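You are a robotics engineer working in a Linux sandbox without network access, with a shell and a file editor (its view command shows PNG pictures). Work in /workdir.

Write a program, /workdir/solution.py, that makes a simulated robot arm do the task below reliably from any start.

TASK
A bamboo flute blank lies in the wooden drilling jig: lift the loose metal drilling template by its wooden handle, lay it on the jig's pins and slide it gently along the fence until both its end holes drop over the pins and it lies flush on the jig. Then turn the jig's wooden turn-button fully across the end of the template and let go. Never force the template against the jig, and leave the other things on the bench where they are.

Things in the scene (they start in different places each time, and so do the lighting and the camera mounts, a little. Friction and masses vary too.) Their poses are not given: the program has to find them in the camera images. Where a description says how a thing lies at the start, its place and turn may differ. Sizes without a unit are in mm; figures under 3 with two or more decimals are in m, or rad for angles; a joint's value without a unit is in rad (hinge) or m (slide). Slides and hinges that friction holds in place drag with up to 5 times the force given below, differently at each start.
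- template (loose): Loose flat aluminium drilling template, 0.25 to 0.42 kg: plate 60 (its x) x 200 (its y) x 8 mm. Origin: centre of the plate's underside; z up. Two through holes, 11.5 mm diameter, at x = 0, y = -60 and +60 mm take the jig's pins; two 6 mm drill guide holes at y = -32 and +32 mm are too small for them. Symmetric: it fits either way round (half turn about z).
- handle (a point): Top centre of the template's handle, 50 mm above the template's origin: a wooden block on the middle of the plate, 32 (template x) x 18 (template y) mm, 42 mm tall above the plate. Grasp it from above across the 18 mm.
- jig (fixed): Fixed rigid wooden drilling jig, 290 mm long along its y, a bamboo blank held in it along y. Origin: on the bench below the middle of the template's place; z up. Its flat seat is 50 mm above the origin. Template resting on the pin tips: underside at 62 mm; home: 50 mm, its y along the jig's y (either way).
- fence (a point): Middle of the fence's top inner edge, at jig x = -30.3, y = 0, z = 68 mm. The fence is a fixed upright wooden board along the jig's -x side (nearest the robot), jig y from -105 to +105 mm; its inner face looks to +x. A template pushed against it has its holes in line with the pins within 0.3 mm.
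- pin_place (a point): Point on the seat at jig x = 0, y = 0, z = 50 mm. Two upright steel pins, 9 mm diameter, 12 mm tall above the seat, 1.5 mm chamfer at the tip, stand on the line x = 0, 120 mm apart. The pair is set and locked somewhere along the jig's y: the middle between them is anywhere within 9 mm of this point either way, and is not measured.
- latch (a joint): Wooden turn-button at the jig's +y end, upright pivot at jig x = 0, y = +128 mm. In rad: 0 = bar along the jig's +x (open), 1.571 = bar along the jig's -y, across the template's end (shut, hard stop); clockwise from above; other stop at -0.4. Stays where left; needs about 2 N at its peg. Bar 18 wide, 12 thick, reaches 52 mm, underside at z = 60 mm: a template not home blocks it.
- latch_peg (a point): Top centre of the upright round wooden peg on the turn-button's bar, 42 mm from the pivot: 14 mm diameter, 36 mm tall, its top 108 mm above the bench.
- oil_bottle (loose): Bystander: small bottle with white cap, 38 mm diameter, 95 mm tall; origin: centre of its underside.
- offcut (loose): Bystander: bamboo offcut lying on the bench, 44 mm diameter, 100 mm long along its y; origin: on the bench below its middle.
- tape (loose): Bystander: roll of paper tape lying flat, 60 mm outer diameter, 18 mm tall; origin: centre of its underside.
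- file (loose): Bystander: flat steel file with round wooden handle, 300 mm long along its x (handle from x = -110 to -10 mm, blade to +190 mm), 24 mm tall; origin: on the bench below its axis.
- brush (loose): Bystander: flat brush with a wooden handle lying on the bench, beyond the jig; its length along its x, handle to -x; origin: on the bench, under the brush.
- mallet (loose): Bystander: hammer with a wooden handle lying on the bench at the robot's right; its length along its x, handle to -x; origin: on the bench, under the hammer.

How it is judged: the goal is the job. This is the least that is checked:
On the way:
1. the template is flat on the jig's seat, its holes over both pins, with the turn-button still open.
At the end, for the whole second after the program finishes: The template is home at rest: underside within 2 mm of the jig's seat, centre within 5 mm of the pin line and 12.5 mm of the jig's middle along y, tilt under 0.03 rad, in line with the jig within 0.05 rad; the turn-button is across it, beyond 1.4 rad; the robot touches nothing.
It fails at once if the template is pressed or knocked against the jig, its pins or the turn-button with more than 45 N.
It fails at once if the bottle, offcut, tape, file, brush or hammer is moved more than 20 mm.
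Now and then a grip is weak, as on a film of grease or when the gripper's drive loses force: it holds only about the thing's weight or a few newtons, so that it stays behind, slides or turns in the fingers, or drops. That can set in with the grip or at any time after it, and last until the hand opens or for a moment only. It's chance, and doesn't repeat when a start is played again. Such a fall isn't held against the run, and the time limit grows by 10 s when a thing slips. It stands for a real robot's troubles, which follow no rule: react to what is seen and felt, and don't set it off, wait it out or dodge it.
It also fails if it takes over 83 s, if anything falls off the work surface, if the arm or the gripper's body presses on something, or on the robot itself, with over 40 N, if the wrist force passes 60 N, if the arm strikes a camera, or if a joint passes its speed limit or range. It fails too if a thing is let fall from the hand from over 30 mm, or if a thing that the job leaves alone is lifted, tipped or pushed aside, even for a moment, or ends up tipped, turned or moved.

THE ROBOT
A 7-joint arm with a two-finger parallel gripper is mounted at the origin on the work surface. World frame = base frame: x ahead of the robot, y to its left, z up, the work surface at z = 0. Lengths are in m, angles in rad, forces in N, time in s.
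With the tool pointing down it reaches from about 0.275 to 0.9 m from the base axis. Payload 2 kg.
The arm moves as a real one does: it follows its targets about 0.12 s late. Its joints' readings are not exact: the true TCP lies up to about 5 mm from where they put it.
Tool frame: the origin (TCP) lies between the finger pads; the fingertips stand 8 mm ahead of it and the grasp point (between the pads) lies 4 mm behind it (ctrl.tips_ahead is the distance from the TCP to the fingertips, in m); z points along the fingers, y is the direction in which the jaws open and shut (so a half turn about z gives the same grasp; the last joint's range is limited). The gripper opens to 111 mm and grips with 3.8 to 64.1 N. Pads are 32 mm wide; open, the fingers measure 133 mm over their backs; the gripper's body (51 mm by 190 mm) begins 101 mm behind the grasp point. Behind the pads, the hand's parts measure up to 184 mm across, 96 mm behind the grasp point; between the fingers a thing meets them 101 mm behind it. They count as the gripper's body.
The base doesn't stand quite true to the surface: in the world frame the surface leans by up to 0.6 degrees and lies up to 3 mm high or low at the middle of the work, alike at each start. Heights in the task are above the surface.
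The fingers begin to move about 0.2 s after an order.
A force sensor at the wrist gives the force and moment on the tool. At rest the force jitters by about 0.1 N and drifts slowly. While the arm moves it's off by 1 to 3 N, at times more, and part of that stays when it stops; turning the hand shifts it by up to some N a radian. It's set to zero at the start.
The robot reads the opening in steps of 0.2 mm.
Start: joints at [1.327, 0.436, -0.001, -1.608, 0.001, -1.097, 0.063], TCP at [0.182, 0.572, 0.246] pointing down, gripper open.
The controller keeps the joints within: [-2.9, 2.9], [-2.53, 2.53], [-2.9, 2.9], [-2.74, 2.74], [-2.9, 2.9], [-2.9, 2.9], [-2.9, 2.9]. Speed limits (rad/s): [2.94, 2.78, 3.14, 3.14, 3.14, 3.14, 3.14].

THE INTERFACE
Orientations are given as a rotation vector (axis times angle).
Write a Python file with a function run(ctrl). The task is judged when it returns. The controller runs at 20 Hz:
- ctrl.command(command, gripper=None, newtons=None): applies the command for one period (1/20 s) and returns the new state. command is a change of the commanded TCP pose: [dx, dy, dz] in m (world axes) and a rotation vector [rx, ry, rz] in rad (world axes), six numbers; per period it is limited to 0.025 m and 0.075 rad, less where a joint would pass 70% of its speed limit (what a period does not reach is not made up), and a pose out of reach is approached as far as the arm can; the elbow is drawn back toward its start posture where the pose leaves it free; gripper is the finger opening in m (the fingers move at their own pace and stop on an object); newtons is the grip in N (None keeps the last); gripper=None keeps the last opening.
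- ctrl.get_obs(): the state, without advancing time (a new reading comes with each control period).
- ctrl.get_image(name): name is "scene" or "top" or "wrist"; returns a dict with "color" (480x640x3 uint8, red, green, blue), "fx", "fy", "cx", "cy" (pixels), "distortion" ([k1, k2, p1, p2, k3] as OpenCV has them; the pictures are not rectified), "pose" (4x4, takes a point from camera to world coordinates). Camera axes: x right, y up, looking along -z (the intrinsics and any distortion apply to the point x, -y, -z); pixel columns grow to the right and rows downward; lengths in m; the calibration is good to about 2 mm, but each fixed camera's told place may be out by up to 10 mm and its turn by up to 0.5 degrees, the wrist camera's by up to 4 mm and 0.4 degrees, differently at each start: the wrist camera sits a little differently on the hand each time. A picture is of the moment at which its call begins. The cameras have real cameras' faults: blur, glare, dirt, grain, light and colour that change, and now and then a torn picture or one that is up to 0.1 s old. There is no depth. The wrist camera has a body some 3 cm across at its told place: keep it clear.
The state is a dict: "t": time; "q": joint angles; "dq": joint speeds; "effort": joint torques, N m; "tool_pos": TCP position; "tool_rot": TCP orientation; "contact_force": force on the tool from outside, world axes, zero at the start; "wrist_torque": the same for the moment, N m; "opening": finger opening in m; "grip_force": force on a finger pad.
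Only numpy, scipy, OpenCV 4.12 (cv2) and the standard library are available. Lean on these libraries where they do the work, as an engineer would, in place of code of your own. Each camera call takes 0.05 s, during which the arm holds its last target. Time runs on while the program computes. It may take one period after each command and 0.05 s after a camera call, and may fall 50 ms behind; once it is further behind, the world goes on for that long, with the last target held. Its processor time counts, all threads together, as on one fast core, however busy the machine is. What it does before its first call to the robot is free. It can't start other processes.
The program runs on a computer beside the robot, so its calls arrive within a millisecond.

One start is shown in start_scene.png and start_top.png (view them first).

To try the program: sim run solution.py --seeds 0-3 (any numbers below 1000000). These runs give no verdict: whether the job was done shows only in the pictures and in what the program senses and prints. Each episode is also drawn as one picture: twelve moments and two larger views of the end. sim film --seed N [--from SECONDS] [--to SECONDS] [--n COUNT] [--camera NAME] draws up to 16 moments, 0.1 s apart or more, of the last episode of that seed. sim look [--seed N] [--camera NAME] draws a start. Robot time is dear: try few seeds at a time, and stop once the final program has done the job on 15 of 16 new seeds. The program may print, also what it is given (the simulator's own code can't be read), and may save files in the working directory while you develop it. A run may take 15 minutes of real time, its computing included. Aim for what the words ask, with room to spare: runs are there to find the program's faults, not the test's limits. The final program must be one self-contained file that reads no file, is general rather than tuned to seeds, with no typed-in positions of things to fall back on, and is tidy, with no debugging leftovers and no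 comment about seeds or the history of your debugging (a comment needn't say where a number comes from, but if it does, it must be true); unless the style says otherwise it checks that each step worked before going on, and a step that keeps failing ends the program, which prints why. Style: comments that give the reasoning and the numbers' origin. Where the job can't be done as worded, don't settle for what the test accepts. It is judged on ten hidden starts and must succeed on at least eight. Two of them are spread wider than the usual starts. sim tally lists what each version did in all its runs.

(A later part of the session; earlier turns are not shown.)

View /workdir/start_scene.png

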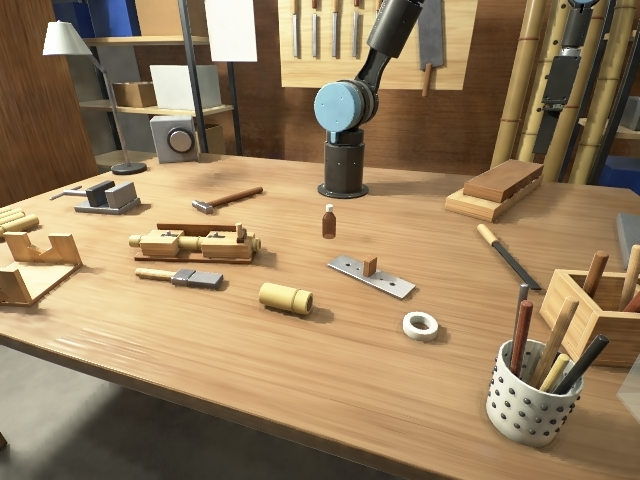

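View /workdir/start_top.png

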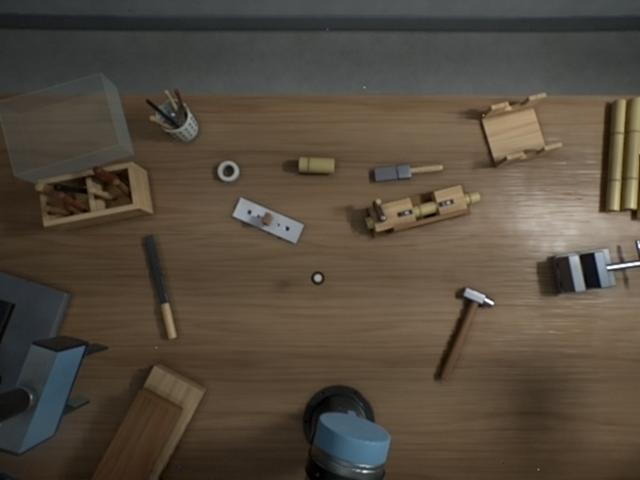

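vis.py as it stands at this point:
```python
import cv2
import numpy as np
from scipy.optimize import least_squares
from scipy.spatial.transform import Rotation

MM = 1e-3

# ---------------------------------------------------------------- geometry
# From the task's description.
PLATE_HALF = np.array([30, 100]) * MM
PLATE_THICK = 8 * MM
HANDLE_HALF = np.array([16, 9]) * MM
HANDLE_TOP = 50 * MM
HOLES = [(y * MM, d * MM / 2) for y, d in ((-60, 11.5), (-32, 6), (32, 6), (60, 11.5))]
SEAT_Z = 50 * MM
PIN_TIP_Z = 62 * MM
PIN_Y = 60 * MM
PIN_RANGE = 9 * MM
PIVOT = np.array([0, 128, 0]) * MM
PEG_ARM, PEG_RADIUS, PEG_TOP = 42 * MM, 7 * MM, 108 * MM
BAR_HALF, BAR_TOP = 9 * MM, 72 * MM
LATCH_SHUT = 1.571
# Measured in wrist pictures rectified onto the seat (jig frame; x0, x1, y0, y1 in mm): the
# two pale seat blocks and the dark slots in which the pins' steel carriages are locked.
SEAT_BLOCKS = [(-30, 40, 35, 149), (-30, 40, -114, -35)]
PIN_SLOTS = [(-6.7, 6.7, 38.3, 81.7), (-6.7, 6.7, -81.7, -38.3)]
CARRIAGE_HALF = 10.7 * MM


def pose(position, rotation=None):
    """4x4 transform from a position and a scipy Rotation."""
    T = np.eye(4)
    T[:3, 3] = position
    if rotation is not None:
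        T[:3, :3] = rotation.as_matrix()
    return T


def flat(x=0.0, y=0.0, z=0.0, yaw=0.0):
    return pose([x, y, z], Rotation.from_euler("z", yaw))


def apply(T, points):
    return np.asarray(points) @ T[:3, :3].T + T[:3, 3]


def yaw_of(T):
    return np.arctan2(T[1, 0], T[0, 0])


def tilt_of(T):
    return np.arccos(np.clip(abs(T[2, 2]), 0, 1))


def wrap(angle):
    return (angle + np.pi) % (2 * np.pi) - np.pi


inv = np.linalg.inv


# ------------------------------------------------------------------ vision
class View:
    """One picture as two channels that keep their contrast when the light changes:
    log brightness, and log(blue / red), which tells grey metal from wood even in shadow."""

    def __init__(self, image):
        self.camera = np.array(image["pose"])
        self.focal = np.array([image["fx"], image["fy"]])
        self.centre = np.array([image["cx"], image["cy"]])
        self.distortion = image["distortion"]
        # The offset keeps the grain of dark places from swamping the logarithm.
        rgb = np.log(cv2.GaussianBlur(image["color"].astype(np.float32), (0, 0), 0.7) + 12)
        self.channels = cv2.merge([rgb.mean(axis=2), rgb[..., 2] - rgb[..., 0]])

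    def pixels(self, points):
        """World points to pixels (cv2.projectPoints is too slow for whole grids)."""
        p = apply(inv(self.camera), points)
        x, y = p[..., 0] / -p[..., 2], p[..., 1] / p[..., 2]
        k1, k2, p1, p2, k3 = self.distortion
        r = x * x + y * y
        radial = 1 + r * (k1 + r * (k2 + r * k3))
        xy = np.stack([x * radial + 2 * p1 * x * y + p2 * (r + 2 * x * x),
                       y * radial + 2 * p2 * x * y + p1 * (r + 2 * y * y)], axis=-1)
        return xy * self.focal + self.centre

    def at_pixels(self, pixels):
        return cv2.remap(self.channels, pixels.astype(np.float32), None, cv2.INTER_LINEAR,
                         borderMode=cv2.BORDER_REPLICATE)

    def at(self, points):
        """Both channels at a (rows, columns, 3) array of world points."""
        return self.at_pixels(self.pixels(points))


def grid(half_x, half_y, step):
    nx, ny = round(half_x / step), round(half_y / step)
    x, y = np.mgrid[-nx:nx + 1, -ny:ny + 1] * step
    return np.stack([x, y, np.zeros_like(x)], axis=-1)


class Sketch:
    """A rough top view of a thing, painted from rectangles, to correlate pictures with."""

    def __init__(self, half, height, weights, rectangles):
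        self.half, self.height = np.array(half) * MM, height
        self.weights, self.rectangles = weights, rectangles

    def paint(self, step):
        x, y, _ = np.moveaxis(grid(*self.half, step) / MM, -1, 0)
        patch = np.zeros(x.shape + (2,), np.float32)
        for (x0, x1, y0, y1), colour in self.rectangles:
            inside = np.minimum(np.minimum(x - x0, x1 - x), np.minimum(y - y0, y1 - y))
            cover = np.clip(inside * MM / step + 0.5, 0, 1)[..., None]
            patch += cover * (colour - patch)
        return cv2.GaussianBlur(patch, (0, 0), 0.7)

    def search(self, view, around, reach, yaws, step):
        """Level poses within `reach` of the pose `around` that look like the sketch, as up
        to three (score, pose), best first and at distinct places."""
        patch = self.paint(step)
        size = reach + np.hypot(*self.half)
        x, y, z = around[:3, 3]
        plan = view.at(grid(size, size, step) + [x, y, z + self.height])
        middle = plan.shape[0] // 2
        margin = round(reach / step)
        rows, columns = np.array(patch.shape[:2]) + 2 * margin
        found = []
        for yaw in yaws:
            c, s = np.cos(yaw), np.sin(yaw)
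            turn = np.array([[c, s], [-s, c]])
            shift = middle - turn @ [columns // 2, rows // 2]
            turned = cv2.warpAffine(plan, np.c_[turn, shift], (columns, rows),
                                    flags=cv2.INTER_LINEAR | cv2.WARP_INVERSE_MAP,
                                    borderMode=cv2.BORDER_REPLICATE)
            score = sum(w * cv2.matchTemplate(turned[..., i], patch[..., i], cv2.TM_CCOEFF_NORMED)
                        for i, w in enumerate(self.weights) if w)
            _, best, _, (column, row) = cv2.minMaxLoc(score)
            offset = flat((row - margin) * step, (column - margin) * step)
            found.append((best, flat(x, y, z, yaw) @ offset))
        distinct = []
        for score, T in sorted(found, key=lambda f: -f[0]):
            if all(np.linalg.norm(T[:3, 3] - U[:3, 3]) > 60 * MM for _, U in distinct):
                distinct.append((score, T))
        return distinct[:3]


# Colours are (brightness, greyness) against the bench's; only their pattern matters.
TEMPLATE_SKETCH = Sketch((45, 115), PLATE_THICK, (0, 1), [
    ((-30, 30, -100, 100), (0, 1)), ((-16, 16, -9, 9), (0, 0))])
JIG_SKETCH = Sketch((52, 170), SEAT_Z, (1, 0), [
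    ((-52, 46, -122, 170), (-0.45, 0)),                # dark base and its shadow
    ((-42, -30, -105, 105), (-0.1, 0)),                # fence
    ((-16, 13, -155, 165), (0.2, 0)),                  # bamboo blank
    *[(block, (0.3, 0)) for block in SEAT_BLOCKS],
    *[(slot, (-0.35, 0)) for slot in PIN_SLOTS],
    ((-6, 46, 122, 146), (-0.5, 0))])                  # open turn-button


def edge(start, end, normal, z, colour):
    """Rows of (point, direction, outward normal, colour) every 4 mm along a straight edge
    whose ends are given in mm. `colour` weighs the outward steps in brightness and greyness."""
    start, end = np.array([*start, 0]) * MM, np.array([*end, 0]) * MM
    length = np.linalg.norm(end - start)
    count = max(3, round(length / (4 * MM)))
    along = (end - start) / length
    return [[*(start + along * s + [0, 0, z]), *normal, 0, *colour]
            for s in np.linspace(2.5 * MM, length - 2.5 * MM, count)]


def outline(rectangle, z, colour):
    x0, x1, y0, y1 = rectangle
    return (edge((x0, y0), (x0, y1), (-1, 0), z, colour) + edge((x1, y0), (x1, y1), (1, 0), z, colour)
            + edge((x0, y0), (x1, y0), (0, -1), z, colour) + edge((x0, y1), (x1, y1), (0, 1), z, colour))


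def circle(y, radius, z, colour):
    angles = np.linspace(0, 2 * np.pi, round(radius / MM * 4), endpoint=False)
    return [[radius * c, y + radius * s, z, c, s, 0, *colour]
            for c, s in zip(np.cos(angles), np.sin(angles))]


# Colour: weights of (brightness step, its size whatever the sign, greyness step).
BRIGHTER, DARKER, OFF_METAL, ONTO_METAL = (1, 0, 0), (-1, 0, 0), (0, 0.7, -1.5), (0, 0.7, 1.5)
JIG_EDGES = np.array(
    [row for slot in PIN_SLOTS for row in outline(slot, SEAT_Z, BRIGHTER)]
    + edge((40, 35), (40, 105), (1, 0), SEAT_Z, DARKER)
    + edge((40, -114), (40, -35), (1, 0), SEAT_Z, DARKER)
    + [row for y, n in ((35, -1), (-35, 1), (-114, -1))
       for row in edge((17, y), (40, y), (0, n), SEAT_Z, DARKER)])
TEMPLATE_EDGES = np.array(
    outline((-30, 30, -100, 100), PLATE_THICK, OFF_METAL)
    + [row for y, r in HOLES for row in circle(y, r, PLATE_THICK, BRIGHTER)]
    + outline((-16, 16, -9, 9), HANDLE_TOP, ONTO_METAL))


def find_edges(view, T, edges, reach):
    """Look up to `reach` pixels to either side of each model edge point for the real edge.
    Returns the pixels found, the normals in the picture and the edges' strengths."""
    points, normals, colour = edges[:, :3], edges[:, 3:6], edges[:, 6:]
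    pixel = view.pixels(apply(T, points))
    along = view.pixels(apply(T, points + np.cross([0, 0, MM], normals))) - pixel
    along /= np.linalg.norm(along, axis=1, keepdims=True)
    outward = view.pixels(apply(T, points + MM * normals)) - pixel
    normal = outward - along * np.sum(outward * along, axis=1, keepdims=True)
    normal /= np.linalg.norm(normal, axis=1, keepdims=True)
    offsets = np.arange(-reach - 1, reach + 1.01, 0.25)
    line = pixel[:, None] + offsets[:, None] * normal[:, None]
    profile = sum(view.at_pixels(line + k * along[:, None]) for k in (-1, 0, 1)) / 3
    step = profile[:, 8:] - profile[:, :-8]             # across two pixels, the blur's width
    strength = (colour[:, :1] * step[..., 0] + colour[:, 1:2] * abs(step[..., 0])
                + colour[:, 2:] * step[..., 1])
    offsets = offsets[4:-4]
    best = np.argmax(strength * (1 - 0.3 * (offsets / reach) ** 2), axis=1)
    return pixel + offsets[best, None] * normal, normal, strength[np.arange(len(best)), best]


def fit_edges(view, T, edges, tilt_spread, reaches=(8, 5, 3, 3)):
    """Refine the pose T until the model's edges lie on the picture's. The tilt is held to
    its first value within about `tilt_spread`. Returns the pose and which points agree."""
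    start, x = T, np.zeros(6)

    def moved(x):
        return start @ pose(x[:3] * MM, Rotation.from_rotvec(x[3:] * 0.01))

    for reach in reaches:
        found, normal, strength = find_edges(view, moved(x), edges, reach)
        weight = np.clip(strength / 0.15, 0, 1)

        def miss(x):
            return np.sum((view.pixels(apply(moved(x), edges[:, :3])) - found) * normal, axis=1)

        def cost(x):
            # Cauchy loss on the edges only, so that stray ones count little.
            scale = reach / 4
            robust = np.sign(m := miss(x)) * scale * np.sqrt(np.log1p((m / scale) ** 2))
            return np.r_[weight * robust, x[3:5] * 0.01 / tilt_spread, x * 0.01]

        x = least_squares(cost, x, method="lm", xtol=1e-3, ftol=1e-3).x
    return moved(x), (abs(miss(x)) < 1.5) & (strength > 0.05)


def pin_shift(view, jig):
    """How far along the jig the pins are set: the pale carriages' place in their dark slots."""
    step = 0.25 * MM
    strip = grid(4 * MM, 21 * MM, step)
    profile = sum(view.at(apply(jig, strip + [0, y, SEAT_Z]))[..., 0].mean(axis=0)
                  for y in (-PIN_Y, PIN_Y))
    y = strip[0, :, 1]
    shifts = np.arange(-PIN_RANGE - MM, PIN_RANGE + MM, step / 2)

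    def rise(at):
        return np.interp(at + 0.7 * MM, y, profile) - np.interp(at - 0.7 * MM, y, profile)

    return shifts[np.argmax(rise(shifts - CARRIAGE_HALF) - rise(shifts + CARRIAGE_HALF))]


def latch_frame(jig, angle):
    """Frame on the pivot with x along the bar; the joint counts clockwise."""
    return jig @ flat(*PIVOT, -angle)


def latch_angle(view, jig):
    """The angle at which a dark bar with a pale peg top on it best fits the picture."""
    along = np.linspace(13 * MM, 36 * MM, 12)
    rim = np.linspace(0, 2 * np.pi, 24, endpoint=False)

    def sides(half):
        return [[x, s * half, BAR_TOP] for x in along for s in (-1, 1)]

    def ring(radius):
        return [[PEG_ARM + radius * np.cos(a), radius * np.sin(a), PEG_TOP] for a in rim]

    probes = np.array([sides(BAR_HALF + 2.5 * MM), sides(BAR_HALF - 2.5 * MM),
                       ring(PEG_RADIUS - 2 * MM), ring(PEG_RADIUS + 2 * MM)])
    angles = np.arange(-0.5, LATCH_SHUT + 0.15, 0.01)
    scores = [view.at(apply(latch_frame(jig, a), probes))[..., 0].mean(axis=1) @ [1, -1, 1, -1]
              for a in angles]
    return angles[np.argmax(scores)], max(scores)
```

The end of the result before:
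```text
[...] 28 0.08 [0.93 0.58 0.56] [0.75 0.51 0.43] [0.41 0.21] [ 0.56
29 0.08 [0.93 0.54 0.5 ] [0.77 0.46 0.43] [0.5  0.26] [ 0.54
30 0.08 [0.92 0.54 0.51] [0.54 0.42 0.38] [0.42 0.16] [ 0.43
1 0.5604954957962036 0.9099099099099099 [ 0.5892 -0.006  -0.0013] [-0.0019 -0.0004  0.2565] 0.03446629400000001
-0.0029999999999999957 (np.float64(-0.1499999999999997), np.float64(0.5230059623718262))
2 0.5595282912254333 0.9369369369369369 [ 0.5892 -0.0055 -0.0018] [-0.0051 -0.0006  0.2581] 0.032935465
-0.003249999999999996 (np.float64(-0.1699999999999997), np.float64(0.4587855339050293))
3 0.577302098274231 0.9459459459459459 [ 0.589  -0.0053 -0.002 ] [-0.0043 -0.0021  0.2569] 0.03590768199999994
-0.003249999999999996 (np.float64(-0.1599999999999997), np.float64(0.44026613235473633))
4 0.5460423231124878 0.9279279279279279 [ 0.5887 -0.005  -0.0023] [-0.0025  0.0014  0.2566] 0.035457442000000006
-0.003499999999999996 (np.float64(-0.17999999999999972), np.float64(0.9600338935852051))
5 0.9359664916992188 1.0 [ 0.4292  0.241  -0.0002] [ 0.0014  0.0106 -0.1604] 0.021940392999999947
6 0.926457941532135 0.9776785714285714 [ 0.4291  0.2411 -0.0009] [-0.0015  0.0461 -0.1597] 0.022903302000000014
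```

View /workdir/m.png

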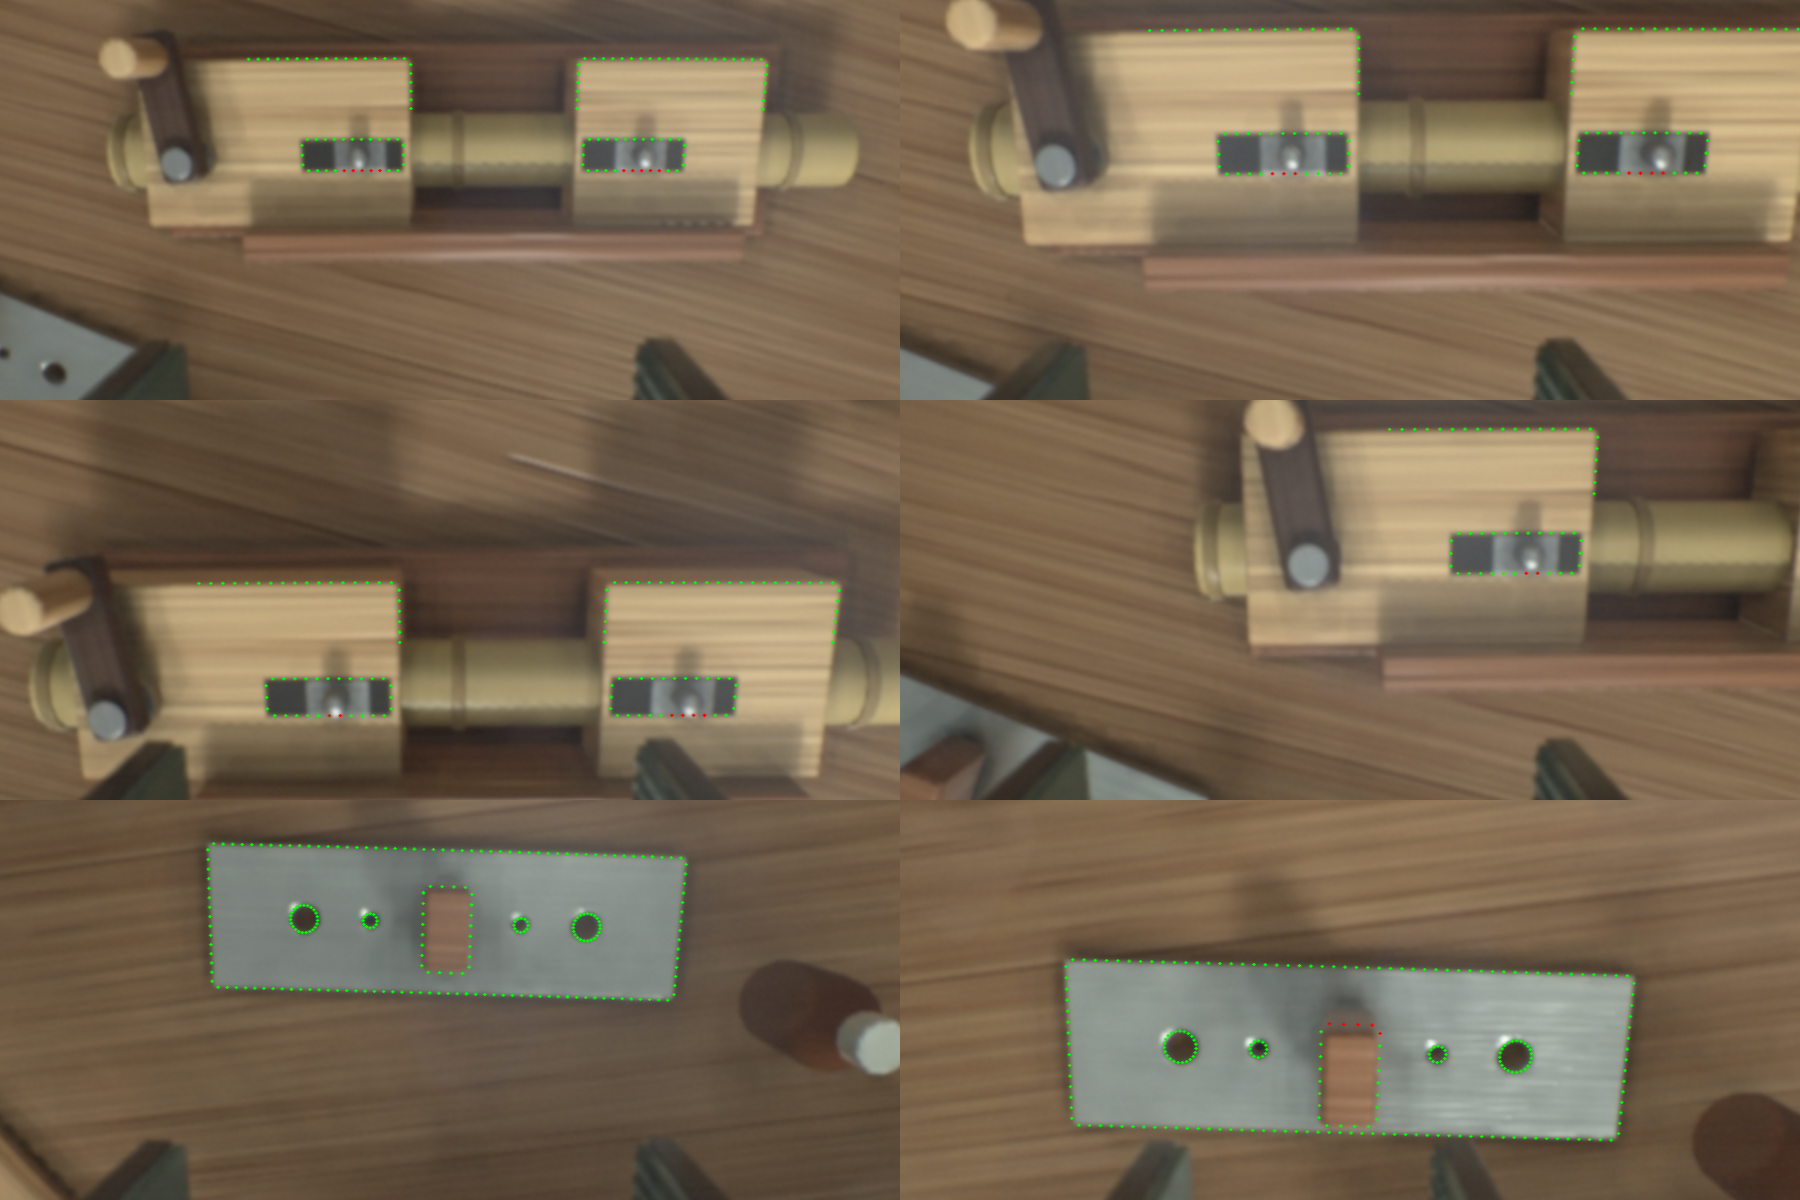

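```bash
cd /workdir; python3 - <<'E'
s=open('vis.py').read()
a=s.index('TEMPLATE_EDGES = ');b=s.index('def find_edges')
s=s[:a]+'''PLATE_EDGES = np.array(
    outline((-30, 30, -100, 100), PLATE_THICK, OFF_METAL)
    + [row for y, r in HOLES for row in circle(y, r, PLATE_THICK, BRIGHTER)])
HANDLE_EDGES = np.array(outline((-16, 16, -9, 9), HANDLE_TOP, ONTO_METAL))


def template_edges(view, T):
    """The plate's edges and the handle's outline, which runs along the handle's foot on
    the sides that face the camera and along its top on the others."""
    handle = HANDLE_EDGES.copy()
    camera = apply(inv(T), view.camera[:3, 3])
    facing = np.sum((camera - handle[:, :3]) * handle[:, 3:6], axis=1) > 0
    handle[facing, 2] = PLATE_THICK
    return np.vstack([PLATE_EDGES, handle])


'''+s[b:]
open('vis.py','w').write(s)
E
cat > p2.py <<'E'

import pickle
np.set_printoptions(precision=4,suppress=True)
def down(y): return Rotation.from_euler('z',y)*Rotation.from_euler('x',np.pi)
def run(ctrl):
    R=Rotation
    o=ctrl.get_obs(); S=dict(p=o['tool_pos'].copy(),r=R.from_rotvec(o['tool_rot'])); L=[]; IM=[]
    def step(p,r,**k):
        o=ctrl.command(np.r_[p-S['p'],(r*S['r'].inv()).as_rotvec()],**k);S['p']=p;S['r']=r
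        L.append((p,r.as_rotvec(),o));return o
    def go(p,yaw,v=.3,n0=8,**k):
        p=np.array(p,float);r=down(yaw);p0=S['p'];r0=S['r'];dr=(r*r0.inv()).as_rotvec()
        n=int(max(np.linalg.norm(p-p0)/v,np.linalg.norm(dr)/.8,.5)*1.5*20)
        for i in range(1,n+1):
            s=i/n;s=s*s*(3-2*s);step(p0+(p-p0)*s,R.from_rotvec(dr*s)*r0,**k)
        for i in range(n0):o=step(p,r)
        print('%.1f'%o['t'],p,o['tool_pos']-p,o['contact_force'],o['wrist_torque'],o['opening'],o['grip_force'])
        return o
    def snap(n='wrist'):
        im=ctrl.get_image(n);im['obs']=ctrl.get_obs();im['name']=n;IM.append(im);return View(im)
    def hand():
        o=ctrl.get_obs();return pose(o['tool_pos'],R.from_rotvec(o['tool_rot']))
    def show(n,T):print(n,T[:3,3]*1000,R.from_matrix(T[:3,:3]).as_euler('xyz'))
    v=snap('top')
    T=TEMPLATE_SKETCH.search(v,flat(.55,.1),.4,np.radians(np.arange(-90,90,6)),.004)[0][1]
    J=JIG_SKETCH.search(v,flat(.55,0),.35,np.radians(np.arange(-60,61,4)),.004)[0][1]
    go(apply(J,[-.06,.02,.15]),yaw_of(J));v=snap()
    J=JIG_SKETCH.search(v,J,.03,yaw_of(J)+np.radians(np.arange(-6,6.1,1.5)),.0015)[0][1]
    J,ok=fit_edges(v,J,JIG_EDGES,.005);sh=pin_shift(v,J);show('J',J);print(ok.mean(),sh,latch_angle(v,J))
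    go(apply(T,[-.05,0,.15]),yaw_of(T),gripper=.05);v=snap()
    T=TEMPLATE_SKETCH.search(v,T,.03,yaw_of(T)+np.radians(np.arange(-8,8.1,2)),.002)[0][1]
    T,ok=fit_edges(v,T,template_edges(v,T),.1);show('T',T)
    go(apply(T,[0,0,.09]),yaw_of(T));go(apply(T,[0,0,.03]),yaw_of(T))
    FL=pose([0,0,0],down(0))
    def inhand(H):
        v=snap();A=hand()@FL;U,ok=fit_edges(v,A@H,template_edges(v,A@H),.1);show('H %.2f'%ok.mean(),inv(A)@U);return inv(A)@U
    H=inhand(flat(0,0,-.03))
    go(S['p'],yaw_of(T),gripper=0,newtons=45);H=inhand(H)
    go(S['p']+[0,0,.125],yaw_of(T));H=inhand(H)
    yj=yaw_of(J)-yaw_of(H)
    go(apply(J,[.0035-H[0,3],sh-.007-H[1,3],.125-H[2,3]]),yj);H=inhand(H)
    o=go(apply(J,[.0035-H[0,3],sh-.007-H[1,3],.068-H[2,3]]),yj,n0=12);H=inhand(H)
    f0=o['contact_force'];m0=o['wrist_torque']
    def ramp(d,ax,lim,n):
        for i in range(n):
            o=step(S['p']+J[:3,:3]@d,S['r']);f=(o['contact_force']-f0)@J[:3,:3]
            print('%.2f'%o['t'],(apply(inv(J),S['p'])+H[:3,3])*1e3,(apply(inv(J),o['tool_pos'])+H[:3,3])*1e3,f.round(1),((o['wrist_torque']-m0)@J[:3,:3]).round(2))
            if abs(f[ax])>lim:break
    ramp([0,0,-.00025],2,4,60);ramp([0,0,0],2,99,12)
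    ramp([-.00025,0,0],0,5,30);ramp([0,0,0],2,99,12);inhand(H)
    ramp([0,.00025,0],1,8,36);inhand(H)
    pickle.dump((L,IM),open('d/p2.pkl','wb'))
    for i,im in enumerate(IM):cv2.imwrite(f'd/p2_{i}.png',im['color'][...,::-1])
E
cat vis.py p2.py > probe.py; sim run probe.py --seeds 2;python3 -c "
import cv2,numpy as np
I=[cv2.imread(f'd/p2_{i}.png') for i in (1,3,4,5,7,9)]
cv2.imwrite('m.png',np.vstack([np.hstack(I[0:2]),np.hstack(I[2:4]),np.hstack(I[4:6])]))"
```

View /workdir/m.png

```text
seed 2: ran (23.41 s, 0.31 s of it while the program computed)
  peaks (forces smoothed over 0.04 s; joint_speed as a share of its limit): {'wrist_N': 14.58, 'joint_speed': 0.26}
  printed:
    4.4 [ 0.4723 -0.1348  0.15  ] [0.0003 0.0007 0.0005] [ 0.0645 -0.0849  0.1339] [-0.0125  0.0055 -0.0055] 0.111241 0.0
    J [ 517.6233 -171.1972   -1.5655] [-0.0008 -0.0006 -0.2616]
    0.963963963963964 0.0016250000000000084 (np.float64(0.21000000000000063), np.float64(0.39523887634277344))
    7.0 [0.4805 0.293  0.15  ] [ 0.0004 -0.0003  0.0002] [-0.0491 -0.1719  0.0004] [-0.0012  0.0022  0.0009] 0.049949 0.0
    T [518.0261 266.1239  -2.7883] [-0.0058  0.0198 -0.3826]
    8.2 [0.5199 0.2659 0.0872] [0.0004 0.0013 0.001 ] [-0.0914 -0.1064  0.362 ] [ 0.0116 -0.0003  0.002 ] 0.049949 0.0
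    9.3 [0.5186 0.2661 0.0272] [0.0002 0.0001 0.0005] [-0.1141 -0.2183  0.0168] [-0.0017 -0.0045 -0.007 ] 0.049949 0.0
    H 0.76 [ -0.9313   0.5189 -31.5037] [ 0.0007  0.017  -0.0021]
    10.6 [0.5186 0.2661 0.0272] [0.0001 0.     0.0004] [-0.0617  0.2992 -1.0033] [ 0.0209 -0.1022 -0.0068] 0.017910000000000002 45.000473856925964
    H 0.88 [ -0.8786  -0.2844 -31.4308] [-0.0012  0.0147 -0.0019]
    11.8 [0.5186 0.2661 0.1522] [-0.0002  0.     -0.0004] [ 0.0189 -0.2553 -3.9274] [0.0035 0.0136 0.0048] 0.017910000000000002 44.99898076057434
    H 0.83 [ -0.638   -0.3513 -30.9837] [-0.0047  0.0112 -0.0002]
    14.4 [ 0.5203 -0.177   0.1544] [0.0003 0.001  0.0003] [-0.0014 -0.15   -4.0083] [-0.005   0.0071 -0.0036] 0.017910000000000002 44.99934375286102
    H 0.82 [ -0.8166  -0.3336 -31.0587] [-0.0022  0.0122 -0.0014]
    15.8 [ 0.5205 -0.1771  0.0975] [0.0001 0.0002 0.0004] [-0.2259  0.0389 -3.6108] [-0.0214  0.0074 -0.0042] 0.017910000000000002 44.99930441379547
    H 0.87 [ -0.7631  -0.1383 -31.2009] [-0.0016  0.0066 -0.0014]
    15.90 [ 3.5535 -5.1798 67.6077] [ 3.6161 -5.0355 68.2761] [-0.   0.1 -0.2] [0. 0. 0.]
    15.95 [ 3.5535 -5.1798 67.3577] [ 3.6517 -5.06   68.2427] [-0.  -0.1 -0.1] [-0.  0. -0.]
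    16.00 [ 3.5535 -5.1798 67.1077] [ 3.7454 -5.082  68.2027] [-0.2 -0.1 -0.1] [0.01 0.   0.  ]
    16.05 [ 3.5535 -5.1798 66.8577] [ 3.7903 -5.0857 68.1258] [-0.2 -0.1  0. ] [ 0.01  0.   -0.  ]
    16.10 [ 3.5535 -5.1798 66.6077] [ 3.8451 -5.0803 68.0506] [-0.2 -0.   0. ] [ 0. -0. -0.]
    16.15 [ 3.5535 -5.1798 66.3577] [ 3.8883 -5.0785 67.9716] [-0.1 -0.1 -0.1] [-0.  0. -0.]
    16.20 [ 3.5535 -5.1798 66.1077] [ 3.9544 -5.0763 67.8952] [-0.1 -0.   0.1] [-0.    0.01  0.01]
    16.25 [ 3.5535 -5.1798 65.8577] [ 4.0041 -5.0921 67.743 ] [ 0.  -0.1  0. ] [0.01 0.01 0.01]
    16.30 [ 3.5535 -5.1798 65.6077] [ 4.0121 -5.1017 67.4566] [ 0.2 -0.1  0.2] [0.01 0.   0.  ]
    16.35 [ 3.5535 -5.1798 65.3577] [ 3.9447 -5.11   67.0598] [ 0.4 -0.   0.1] [-0.    0.    0.01]
    16.40 [ 3.5535 -5.1798 65.1077] [ 3.8488 -5.1126 66.6066] [ 0.3 -0.1 -0.4] [ 0.01 -0.    0.  ]
    16.45 [ 3.5535 -5.1798 64.8577] [ 3.7651 -5.1139 66.1685] [ 0.1 -0.1 -0.4] [ 0.  0. -0.]
    16.50 [ 3.5535 -5.1798 64.6077] [ 3.6908 -5.1084 65.7611] [ 0.5 -0.2 -0.3] [0.01 0.   0.01]
    16.55 [ 3.5535 -5.1798 64.3577] [ 3.6599 -5.1161 65.4165] [ 0.5 -0.2 -0.2] [0.01 0.01 0.01]
    16.60 [ 3.5535 -5.1798 64.1077] [ 3.6507 -5.118  65.118 ] [ 0.  -0.2 -0.1] [0.01 0.01 0.  ]
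    16.65 [ 3.5535 -5.1798 63.8577] [ 3.6421 -5.1289 64.8459] [ 0.1 -0.2 -0.1] [ 0.01 -0.01  0.  ]
    16.70 [ 3.5535 -5.1798 63.6077] [ 3.651  -5.1212 64.5892] [ 0.  -0.  -0.1] [0.01 0.   0.01]
    16.75 [ 3.5535 -5.1798 63.3577] [ 3.6554 -5.1273 64.3521] [ 0.1 -0.3 -0.2] [0.01 0.   0.01]
    16.80 [ 3.5535 -5.1798 63.1077] [ 3.6479 -5.1302 64.099 ] [ 0.  -0.4 -0.2] [ 0.01 -0.01  0.  ]
    16.85 [ 3.5535 -5.1798 62.8577] [ 3.6613 -5.1209 63.8524] [ 0.2 -0.5 -0.2] [ 0.01  0.   -0.  ]
    16.90 [ 3.5535 -5.1798 62.6077] [ 3.6467 -5.1283 63.5913] [ 0.  -0.5  0.1] [ 0.01  0.   -0.  ]
    16.95 [ 3.5535 -5.1798 62.3577] [ 3.6482 -5.1288 63.3402] [ 0.2 -0.5 -0.3] [0.01 0.   0.  ]
    17.00 [ 3.5535 -5.1798 62.1077] [ 3.6459 -5.1157 63.0816] [ 0.3 -0.6 -0.5] [0.02 0.   0.  ]
    17.05 [ 3.5535 -5.1798 61.8577] [ 3.6524 -5.1227 62.8335] [ 0.1 -0.4 -0.4] [ 0.01 -0.    0.  ]
    17.10 [ 3.5535 -5.1798 61.6077] [ 3.6372 -5.1211 62.5661] [ 0.1 -0.1 -0.4] [0.01 0.   0.01]
    17.15 [ 3.5535 -5.1798 61.3577] [ 3.6319 -5.1348 62.316 ] [-0.2 -0.2 -0.4] [ 0.01 -0.   -0.  ]
    17.20 [ 3.5535 -5.1798 61.1077] [ 3.6433 -5.1282 62.0782] [ 0.  -0.3 -0.5] [ 0.02 -0.01 -0.01]
    17.25 [ 3.5535 -5.1798 60.8577] [ 3.6413 -5.1232 61.8232] [ 0.1 -0.2 -0.5] [ 0.01 -0.   -0.  ]
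    17.30 [ 3.5535 -5.1798 60.6077] [ 3.6389 -5.1323 61.5769] [-0.2  0.   1.2] [-0.01  0.04 -0.  ]
    17.35 [ 3.5535 -5.1798 60.3577] [ 3.695  -5.1375 61.4537] [-0.4  0.8  4.7] [-0.04  0.13 -0.02]
    17.40 [ 3.5535 -5.1798 60.3577] [ 3.7467 -5.1626 61.3833] [-1.   0.7  6.3] [-0.08  0.23 -0.04]
    17.45 [ 3.5535 -5.1798 60.3577] [ 3.8183 -5.1826 61.3365] [-1.   0.8  7.3] [-0.12  0.29 -0.05]
    17.50 [ 3.5535 -5.1798 60.3577] [ 3.8746 -5.207  61.3223] [-0.9  0.6  7.5] [-0.14  0.33 -0.06]
    17.55 [ 3.5535 -5.1798 60.3577] [ 3.9237 -5.2221 61.3141] [-1.3  0.7  7.8] [-0.17  0.33 -0.06]
    17.60 [ 3.5535 -5.1798 60.3577] [ 3.9266 -5.2249 61.2824] [-1.1  0.7  8.8] [-0.17  0.34 -0.06]
    17.65 [ 3.5535 -5.1798 60.3577] [ 3.9322 -5.215  61.2616] [-1.   0.8  9.4] [-0.18  0.36 -0.07]
    17.70 [ 3.5535 -5.1798 60.3577] [ 3.9379 -5.2145 61.2528] [-1.3  0.8  9.3] [-0.18  0.37 -0.07]
    17.75 [ 3.5535 -5.1798 60.3577] [ 3.9383 -5.2168 61.2489] [-1.5  1.   9.6] [-0.19  0.4  -0.07]
    17.80 [ 3.5535 -5.1798 60.3577] [ 3.9325 -5.2122 61.2376] [-1.3  0.9 10. ] [-0.18  0.4  -0.08]
    17.85 [ 3.5535 -5.1798 60.3577] [ 4.1178 -5.3097 61.2454] [-0.8  0.7  9.5] [-0.21  0.28 -0.06]
    17.90 [ 3.5535 -5.1798 60.3577] [ 4.2722 -5.3857 61.2461] [-0.7  0.5  9.1] [-0.28  0.18 -0.03]
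    17.95 [ 3.5535 -5.1798 60.3577] [ 4.3051 -5.4111 61.2505] [-0.5  0.1  9.3] [-0.32  0.15 -0.  ]
    18.00 [ 3.3035 -5.1798 60.3577] [ 4.3149 -5.4047 61.2434] [-0.4  0.3  9.7] [-0.3   0.19 -0.01]
    18.05 [ 3.0535 -5.1798 60.3577] [ 4.3126 -5.4144 61.2406] [-0.4  0.5 10.3] [-0.28  0.17 -0.01]
    18.10 [ 2.8035 -5.1798 60.3577] [ 4.2997 -5.4138 61.2088] [-0.5  0.8 12.7] [-0.21  0.19 -0.02]
    18.15 [ 2.5535 -5.1798 60.3577] [ 4.3013 -5.4188 61.179 ] [-0.5  1.1 15.3] [-0.12  0.19 -0.02]
    18.20 [ 2.3035 -5.1798 60.3577] [ 4.2883 -5.4306 61.1479] [-0.6  1.3 18.1] [-0.04  0.19 -0.01]
    18.25 [ 2.0535 -5.1798 60.3577] [ 4.2778 -5.4262 61.1423] [-0.3  1.6 18.6] [-0.01  0.17 -0.01]
    18.30 [ 1.8035 -5.1798 60.3577] [ 4.2622 -5.4255 61.151 ] [ 0.   1.8 17.9] [ 0.03  0.06 -0.02]
    18.35 [ 1.5535 -5.1798 60.3577] [ 4.2393 -5.4299 61.1646] [ 0.7  1.8 17. ] [ 0.08 -0.06 -0.01]
    18.40 [ 1.3035 -5.1798 60.3577] [ 4.2077 -5.4379 61.1743] [ 1.   2.2 16.3] [ 0.11 -0.18 -0.01]
    18.45 [ 1.0535 -5.1798 60.3577] [ 4.1846 -5.424  61.1795] [ 1.4  1.3 15.9] [-0.09 -0.29 -0.02]
    18.50 [ 0.8035 -5.1798 60.3577] [ 4.158  -5.4258 61.1903] [ 1.6  1.7 15.2] [-0.05 -0.41 -0.02]
    18.55 [ 0.5535 -5.1798 60.3577] [ 4.1065 -5.4314 61.1904] [ 1.8  1.5 14.7] [-0.09 -0.48 -0.02]
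    18.60 [ 0.3035 -5.1798 60.3577] [ 3.9674 -5.4696 61.1954] [ 2.2  1.  14.6] [-0.18 -0.5  -0.02]
    18.65 [ 0.0535 -5.1798 60.3577] [ 3.7552 -5.5069 61.1978] [ 2.2  0.7 14.9] [-0.23 -0.52 -0.03]
    18.70 [-0.1965 -5.1798 60.3577] [ 3.5417 -5.544  61.1921] [ 2.4  0.1 14.9] [-0.28 -0.54 -0.02]
    18.75 [-0.4465 -5.1798 60.3577] [ 3.3298 -5.5682 61.1976] [ 2.4  0.1 14.6] [-0.31 -0.55 -0.02]
    18.80 [-0.6965 -5.1798 60.3577] [ 3.0995 -5.5829 61.1964] [ 2.5  0.2 14.7] [-0.33 -0.56 -0.02]
    18.85 [-0.9465 -5.1798 60.3577] [ 2.8753 -5.598  61.1983] [ 2.6  0.1 14.6] [-0.34 -0.58 -0.02]
    18.90 [-1.1965 -5.1798 60.3577] [ 2.6435 -5.5959 61.1996] [ 2.4  0.1 14.5] [-0.36 -0.58 -0.02]
    18.95 [-1.4465 -5.1798 60.3577] [ 2.3945 -5.6204 61.1903] [ 2.4  0.3 14.5] [-0.36 -0.57 -0.01]
    19.00 [-1.6965 -5.1798 60.3577] [ 2.1558 -5.6081 61.1913] [ 2.3  0.  14.4] [-0.36 -0.58 -0.02]
    19.05 [-1.9465 -5.1798 60.3577] [ 1.9207 -5.6166 61.193 ] [ 2.2 -0.  14.4] [-0.36 -0.59 -0.02]
    19.10 [-2.1965 -5.1798 60.3577] [ 1.6737 -5.6213 61.1877] [ 2.2 -0.  14.5] [-0.38 -0.59 -0.02]
    19.15 [-2.4465 -5.1798 60.3577] [ 1.4344 -5.6242 61.1878] [ 2.3 -0.1 14.6] [-0.37 -0.59 -0.01]
    19.20 [-2.6965 -5.1798 60.3577] [ 1.1898 -5.6286 61.1801] [ 2.2 -0.1 14.6] [-0.36 -0.6  -0.02]
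    19.25 [-2.9465 -5.1798 60.3577] [ 0.9567 -5.6316 61.182 ] [ 2.2 -0.  14.6] [-0.37 -0.6  -0.01]
    19.30 [-3.1965 -5.1798 60.3577] [ 0.7108 -5.6389 61.1787] [ 2.5  0.1 14.6] [-0.37 -0.6  -0.01]
    19.35 [-3.4465 -5.1798 60.3577] [ 0.4749 -5.6391 61.1775] [ 2.4 -0.2 14.6] [-0.36 -0.61 -0.01]
    19.40 [-3.6965 -5.1798 60.3577] [ 0.2327 -5.6508 61.1792] [ 2.6 -0.1 14.6] [-0.37 -0.62 -0.01]
    19.45 [-3.9465 -5.1798 60.3577] [ 0.1082 -5.6463 61.1831] [ 3.2  0.4 14. ] [-0.3  -0.74  0.1 ]
    19.50 [-3.9465 -5.1798 60.3577] [ 0.0613 -5.6483 61.1903] [ 3.5  0.5 13.2] [-0.26 -0.82  0.13]
    19.55 [-3.9465 -5.1798 60.3577] [ 0.0142 -5.6401 61.1903] [ 3.5  0.5 12.6] [-0.24 -0.89  0.16]
    19.60 [-3.9465 -5.1798 60.3577] [ 0.0137 -5.6517 61.2053] [ 3.6  0.7 12.4] [-0.22 -0.92  0.17]
    19.65 [-3.9465 -5.1798 60.3577] [ 0.0037 -5.6459 61.1969] [ 3.7  0.7 12.5] [-0.22 -0.91  0.17]
    19.70 [-3.9465 -5.1798 60.3577] [ 0.0153 -5.6408 61.2013] [ 3.7  0.6 12.5] [-0.21 -0.92  0.17]
    19.75 [-3.9465 -5.1798 60.3577] [ 0.0099 -5.6434 61.1995] [ 3.6  0.6 12.6] [-0.21 -0.91  0.18]
    19.80 [-3.9465 -5.1798 60.3577] [ 0.0121 -5.6522 61.202 ] [ 3.5  0.7 12.8] [-0.21 -0.91  0.18]
    19.85 [-3.9465 -5.1798 60.3577] [ 0.0106 -5.6432 61.2006] [ 3.7  0.5 12.6] [-0.22 -0.92  0.18]
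    19.90 [-3.9465 -5.1798 60.3577] [ 0.0104 -5.6473 61.2021] [ 3.6  0.7 12.6] [-0.22 -0.91  0.17]
    19.95 [-3.9465 -5.1798 60.3577] [ 0.0092 -5.6491 61.2017] [ 3.8  0.6 12.6] [-0.21 -0.91  0.17]
    20.00 [-3.9465 -5.1798 60.3577] [ 0.0056 -5.6435 61.1966] [ 3.7  0.8 12.6] [-0.21 -0.91  0.18]
    20.05 [-3.9465 -5.1798 60.3577] [ 0.0102 -5.6542 61.2029] [ 3.7  0.5 12.8] [-0.22 -0.91  0.18]
    H 0.85 [ -0.5477  -0.3228 -31.1551] [-0.0039 -0.0069 -0.0003]
    20.15 [-3.9465 -4.9298 60.3577] [ 0.0056 -5.6425 61.1998] [ 3.7  0.7 12.5] [-0.22 -0.91  0.18]
    20.20 [-3.9465 -4.6798 60.3577] [ 0.017  -5.6442 61.2051] [ 3.6  0.7 12.7] [-0.22 -0.92  0.17]
    20.25 [-3.9465 -4.4298 60.3577] [ 0.0079 -5.6441 61.1989] [ 3.7  0.7 12.9] [-0.21 -0.92  0.17]
    20.30 [-3.9465 -4.1798 60.3577] [ 0.0183 -5.6366 61.2028] [ 3.6 -0.3 12.6] [-0.41 -0.93  0.21]
    20.35 [-3.9465 -3.9298 60.3577] [ 0.0056 -5.6343 61.1924] [ 3.6 -1.  13. ] [-0.55 -0.92  0.21]
    20.40 [-3.9465 -3.6798 60.3577] [ 0.0132 -5.6098 61.1927] [ 3.6 -2.  13. ] [-0.79 -0.92  0.2 ]
    20.45 [-3.9465 -3.4298 60.3577] [-0.0001 -5.5745 61.1904] [ 3.5 -3.  13.1] [-0.94 -0.89  0.19]
    20.50 [-3.9465 -3.1798 60.3577] [-0.0175 -5.4838 61.1926] [ 3.4 -3.4 13.4] [-1.05 -0.86  0.21]
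    20.55 [-3.9465 -2.9298 60.3577] [-0.0266 -5.349  61.1984] [ 3.4 -3.8 13.1] [-1.07 -0.86  0.23]
    20.60 [-3.9465 -2.6798 60.3577] [-0.0388 -5.1245 61.2057] [ 3.7 -3.3 12.2] [-0.99 -0.93  0.24]
    20.65 [-3.9465 -2.4298 60.3577] [-0.0406 -4.8816 61.2104] [ 3.6 -3.3 12.2] [-0.99 -0.92  0.25]
    20.70 [-3.9465 -2.1798 60.3577] [-0.0389 -4.6246 61.2061] [ 3.7 -3.1 12.2] [-0.99 -0.91  0.25]
    20.75 [-3.9465 -1.9298 60.3577] [-0.0506 -4.3701 61.2045] [ 3.5 -3.2 12.2] [-0.99 -0.92  0.25]
    20.80 [-3.9465 -1.6798 60.3577] [-0.0498 -4.1207 61.2008] [ 3.7 -3.5 12.4] [-0.99 -0.92  0.24]
    20.85 [-3.9465 -1.4298 60.3577] [-0.0442 -3.8708 61.2005] [ 3.7 -3.5 12.3] [-0.99 -0.91  0.26]
    20.90 [-3.9465 -1.1798 60.3577] [-0.0608 -3.63   61.1919] [ 3.6 -3.8 12.4] [-0.98 -0.91  0.25]
    20.95 [-3.9465 -0.9298 60.3577] [-0.0667 -3.3706 61.1832] [ 3.8 -3.4 12.2] [-0.98 -0.93  0.25]
    21.00 [-3.9465 -0.6798 60.3577] [-0.0675 -3.1212 61.1822] [ 3.7 -3.2 12.3] [-0.98 -0.93  0.25]
    21.05 [-3.9465 -0.4298 60.3577] [-0.0694 -2.8761 61.1795] [ 3.6 -2.9 12.2] [-0.97 -0.93  0.26]
    21.10 [-3.9465 -0.1798 60.3577] [-0.0716 -2.6213 61.1723] [ 3.9 -2.9 11.9] [-0.97 -0.94  0.25]
    21.15 [-3.9465  0.0702 60.3577] [-0.0652 -2.3746 61.1767] [ 3.6 -3.4 11.8] [-0.97 -0.94  0.25]
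    21.20 [-3.9465  0.3202 60.3577] [-0.0641 -2.1193 61.1619] [ 3.5 -3.3 11.7] [-0.96 -0.94  0.26]
    21.25 [-3.9465  0.5702 60.3577] [-0.0784 -1.8795 61.1556] [ 3.6 -3.2 11.6] [-0.95 -0.95  0.26]
    21.30 [-3.9465  0.8202 60.3577] [-0.0798 -1.6246 61.145 ] [ 3.5 -3.  11.4] [-0.93 -0.95  0.27]
    21.35 [-3.9465  1.0702 60.3577] [-0.0854 -1.3639 61.129 ] [ 3.7 -3.1 11.4] [-0.93 -0.96  0.26]
    21.40 [-3.9465  1.3202 60.3577] [-0.0882 -1.1221 61.1186] [ 3.9 -3.2 11. ] [-0.91 -0.97  0.26]
    21.45 [-3.9465  1.5702 60.3577] [-0.0853 -0.8684 61.1108] [ 3.8 -3.3 11. ] [-0.9  -0.98  0.26]
    21.50 [-3.9465  1.8202 60.3577] [-0.0967 -0.6096 61.0837] [ 4.1 -2.9 10.6] [-0.88 -1.    0.26]
    21.55 [-3.9465  2.0702 60.3577] [-0.0925 -0.3571 61.0636] [ 4.2 -3.  10.2] [-0.85 -1.02  0.27]
    21.60 [-3.9465  2.3202 60.3577] [-0.1    -0.0971 61.0415] [ 4.  -3.1  9.7] [-0.83 -1.04  0.26]
    21.65 [-3.9465  2.5702 60.3577] [-0.1068  0.1645 61.0083] [ 4.2 -3.1  8.8] [-0.78 -1.07  0.28]
    21.70 [-3.9465  2.8202 60.3577] [-0.1041  0.4282 60.967 ] [ 4.8 -2.9  7.9] [-0.72 -1.17  0.27]
    21.75 [-3.9465  3.0702 60.3577] [-0.1204  0.7289 60.9066] [ 5.  -2.5  6. ] [-0.65 -1.28  0.26]
    21.80 [-3.9465  3.3202 60.3577] [-0.1355  1.0873 60.8145] [ 5.9 -0.6  1.7] [-0.05 -1.46  0.27]
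    21.85 [-3.9465  3.5702 60.3577] [-0.1377  1.504  60.7098] [ 6.5 -1.6  0.5] [-0.25 -1.55  0.27]
    21.90 [-3.9465  3.8202 60.3577] [-0.1468  1.8046 60.6467] [ 6.6 -2.  -0. ] [-0.3  -1.58  0.26]
    H 0.86 [ -0.6282  -0.4637 -31.3854] [-0.0002 -0.0049 -0.0009]
seed 2 drawn, picture: /workdir/pics/film_3_2.png
1 run
```

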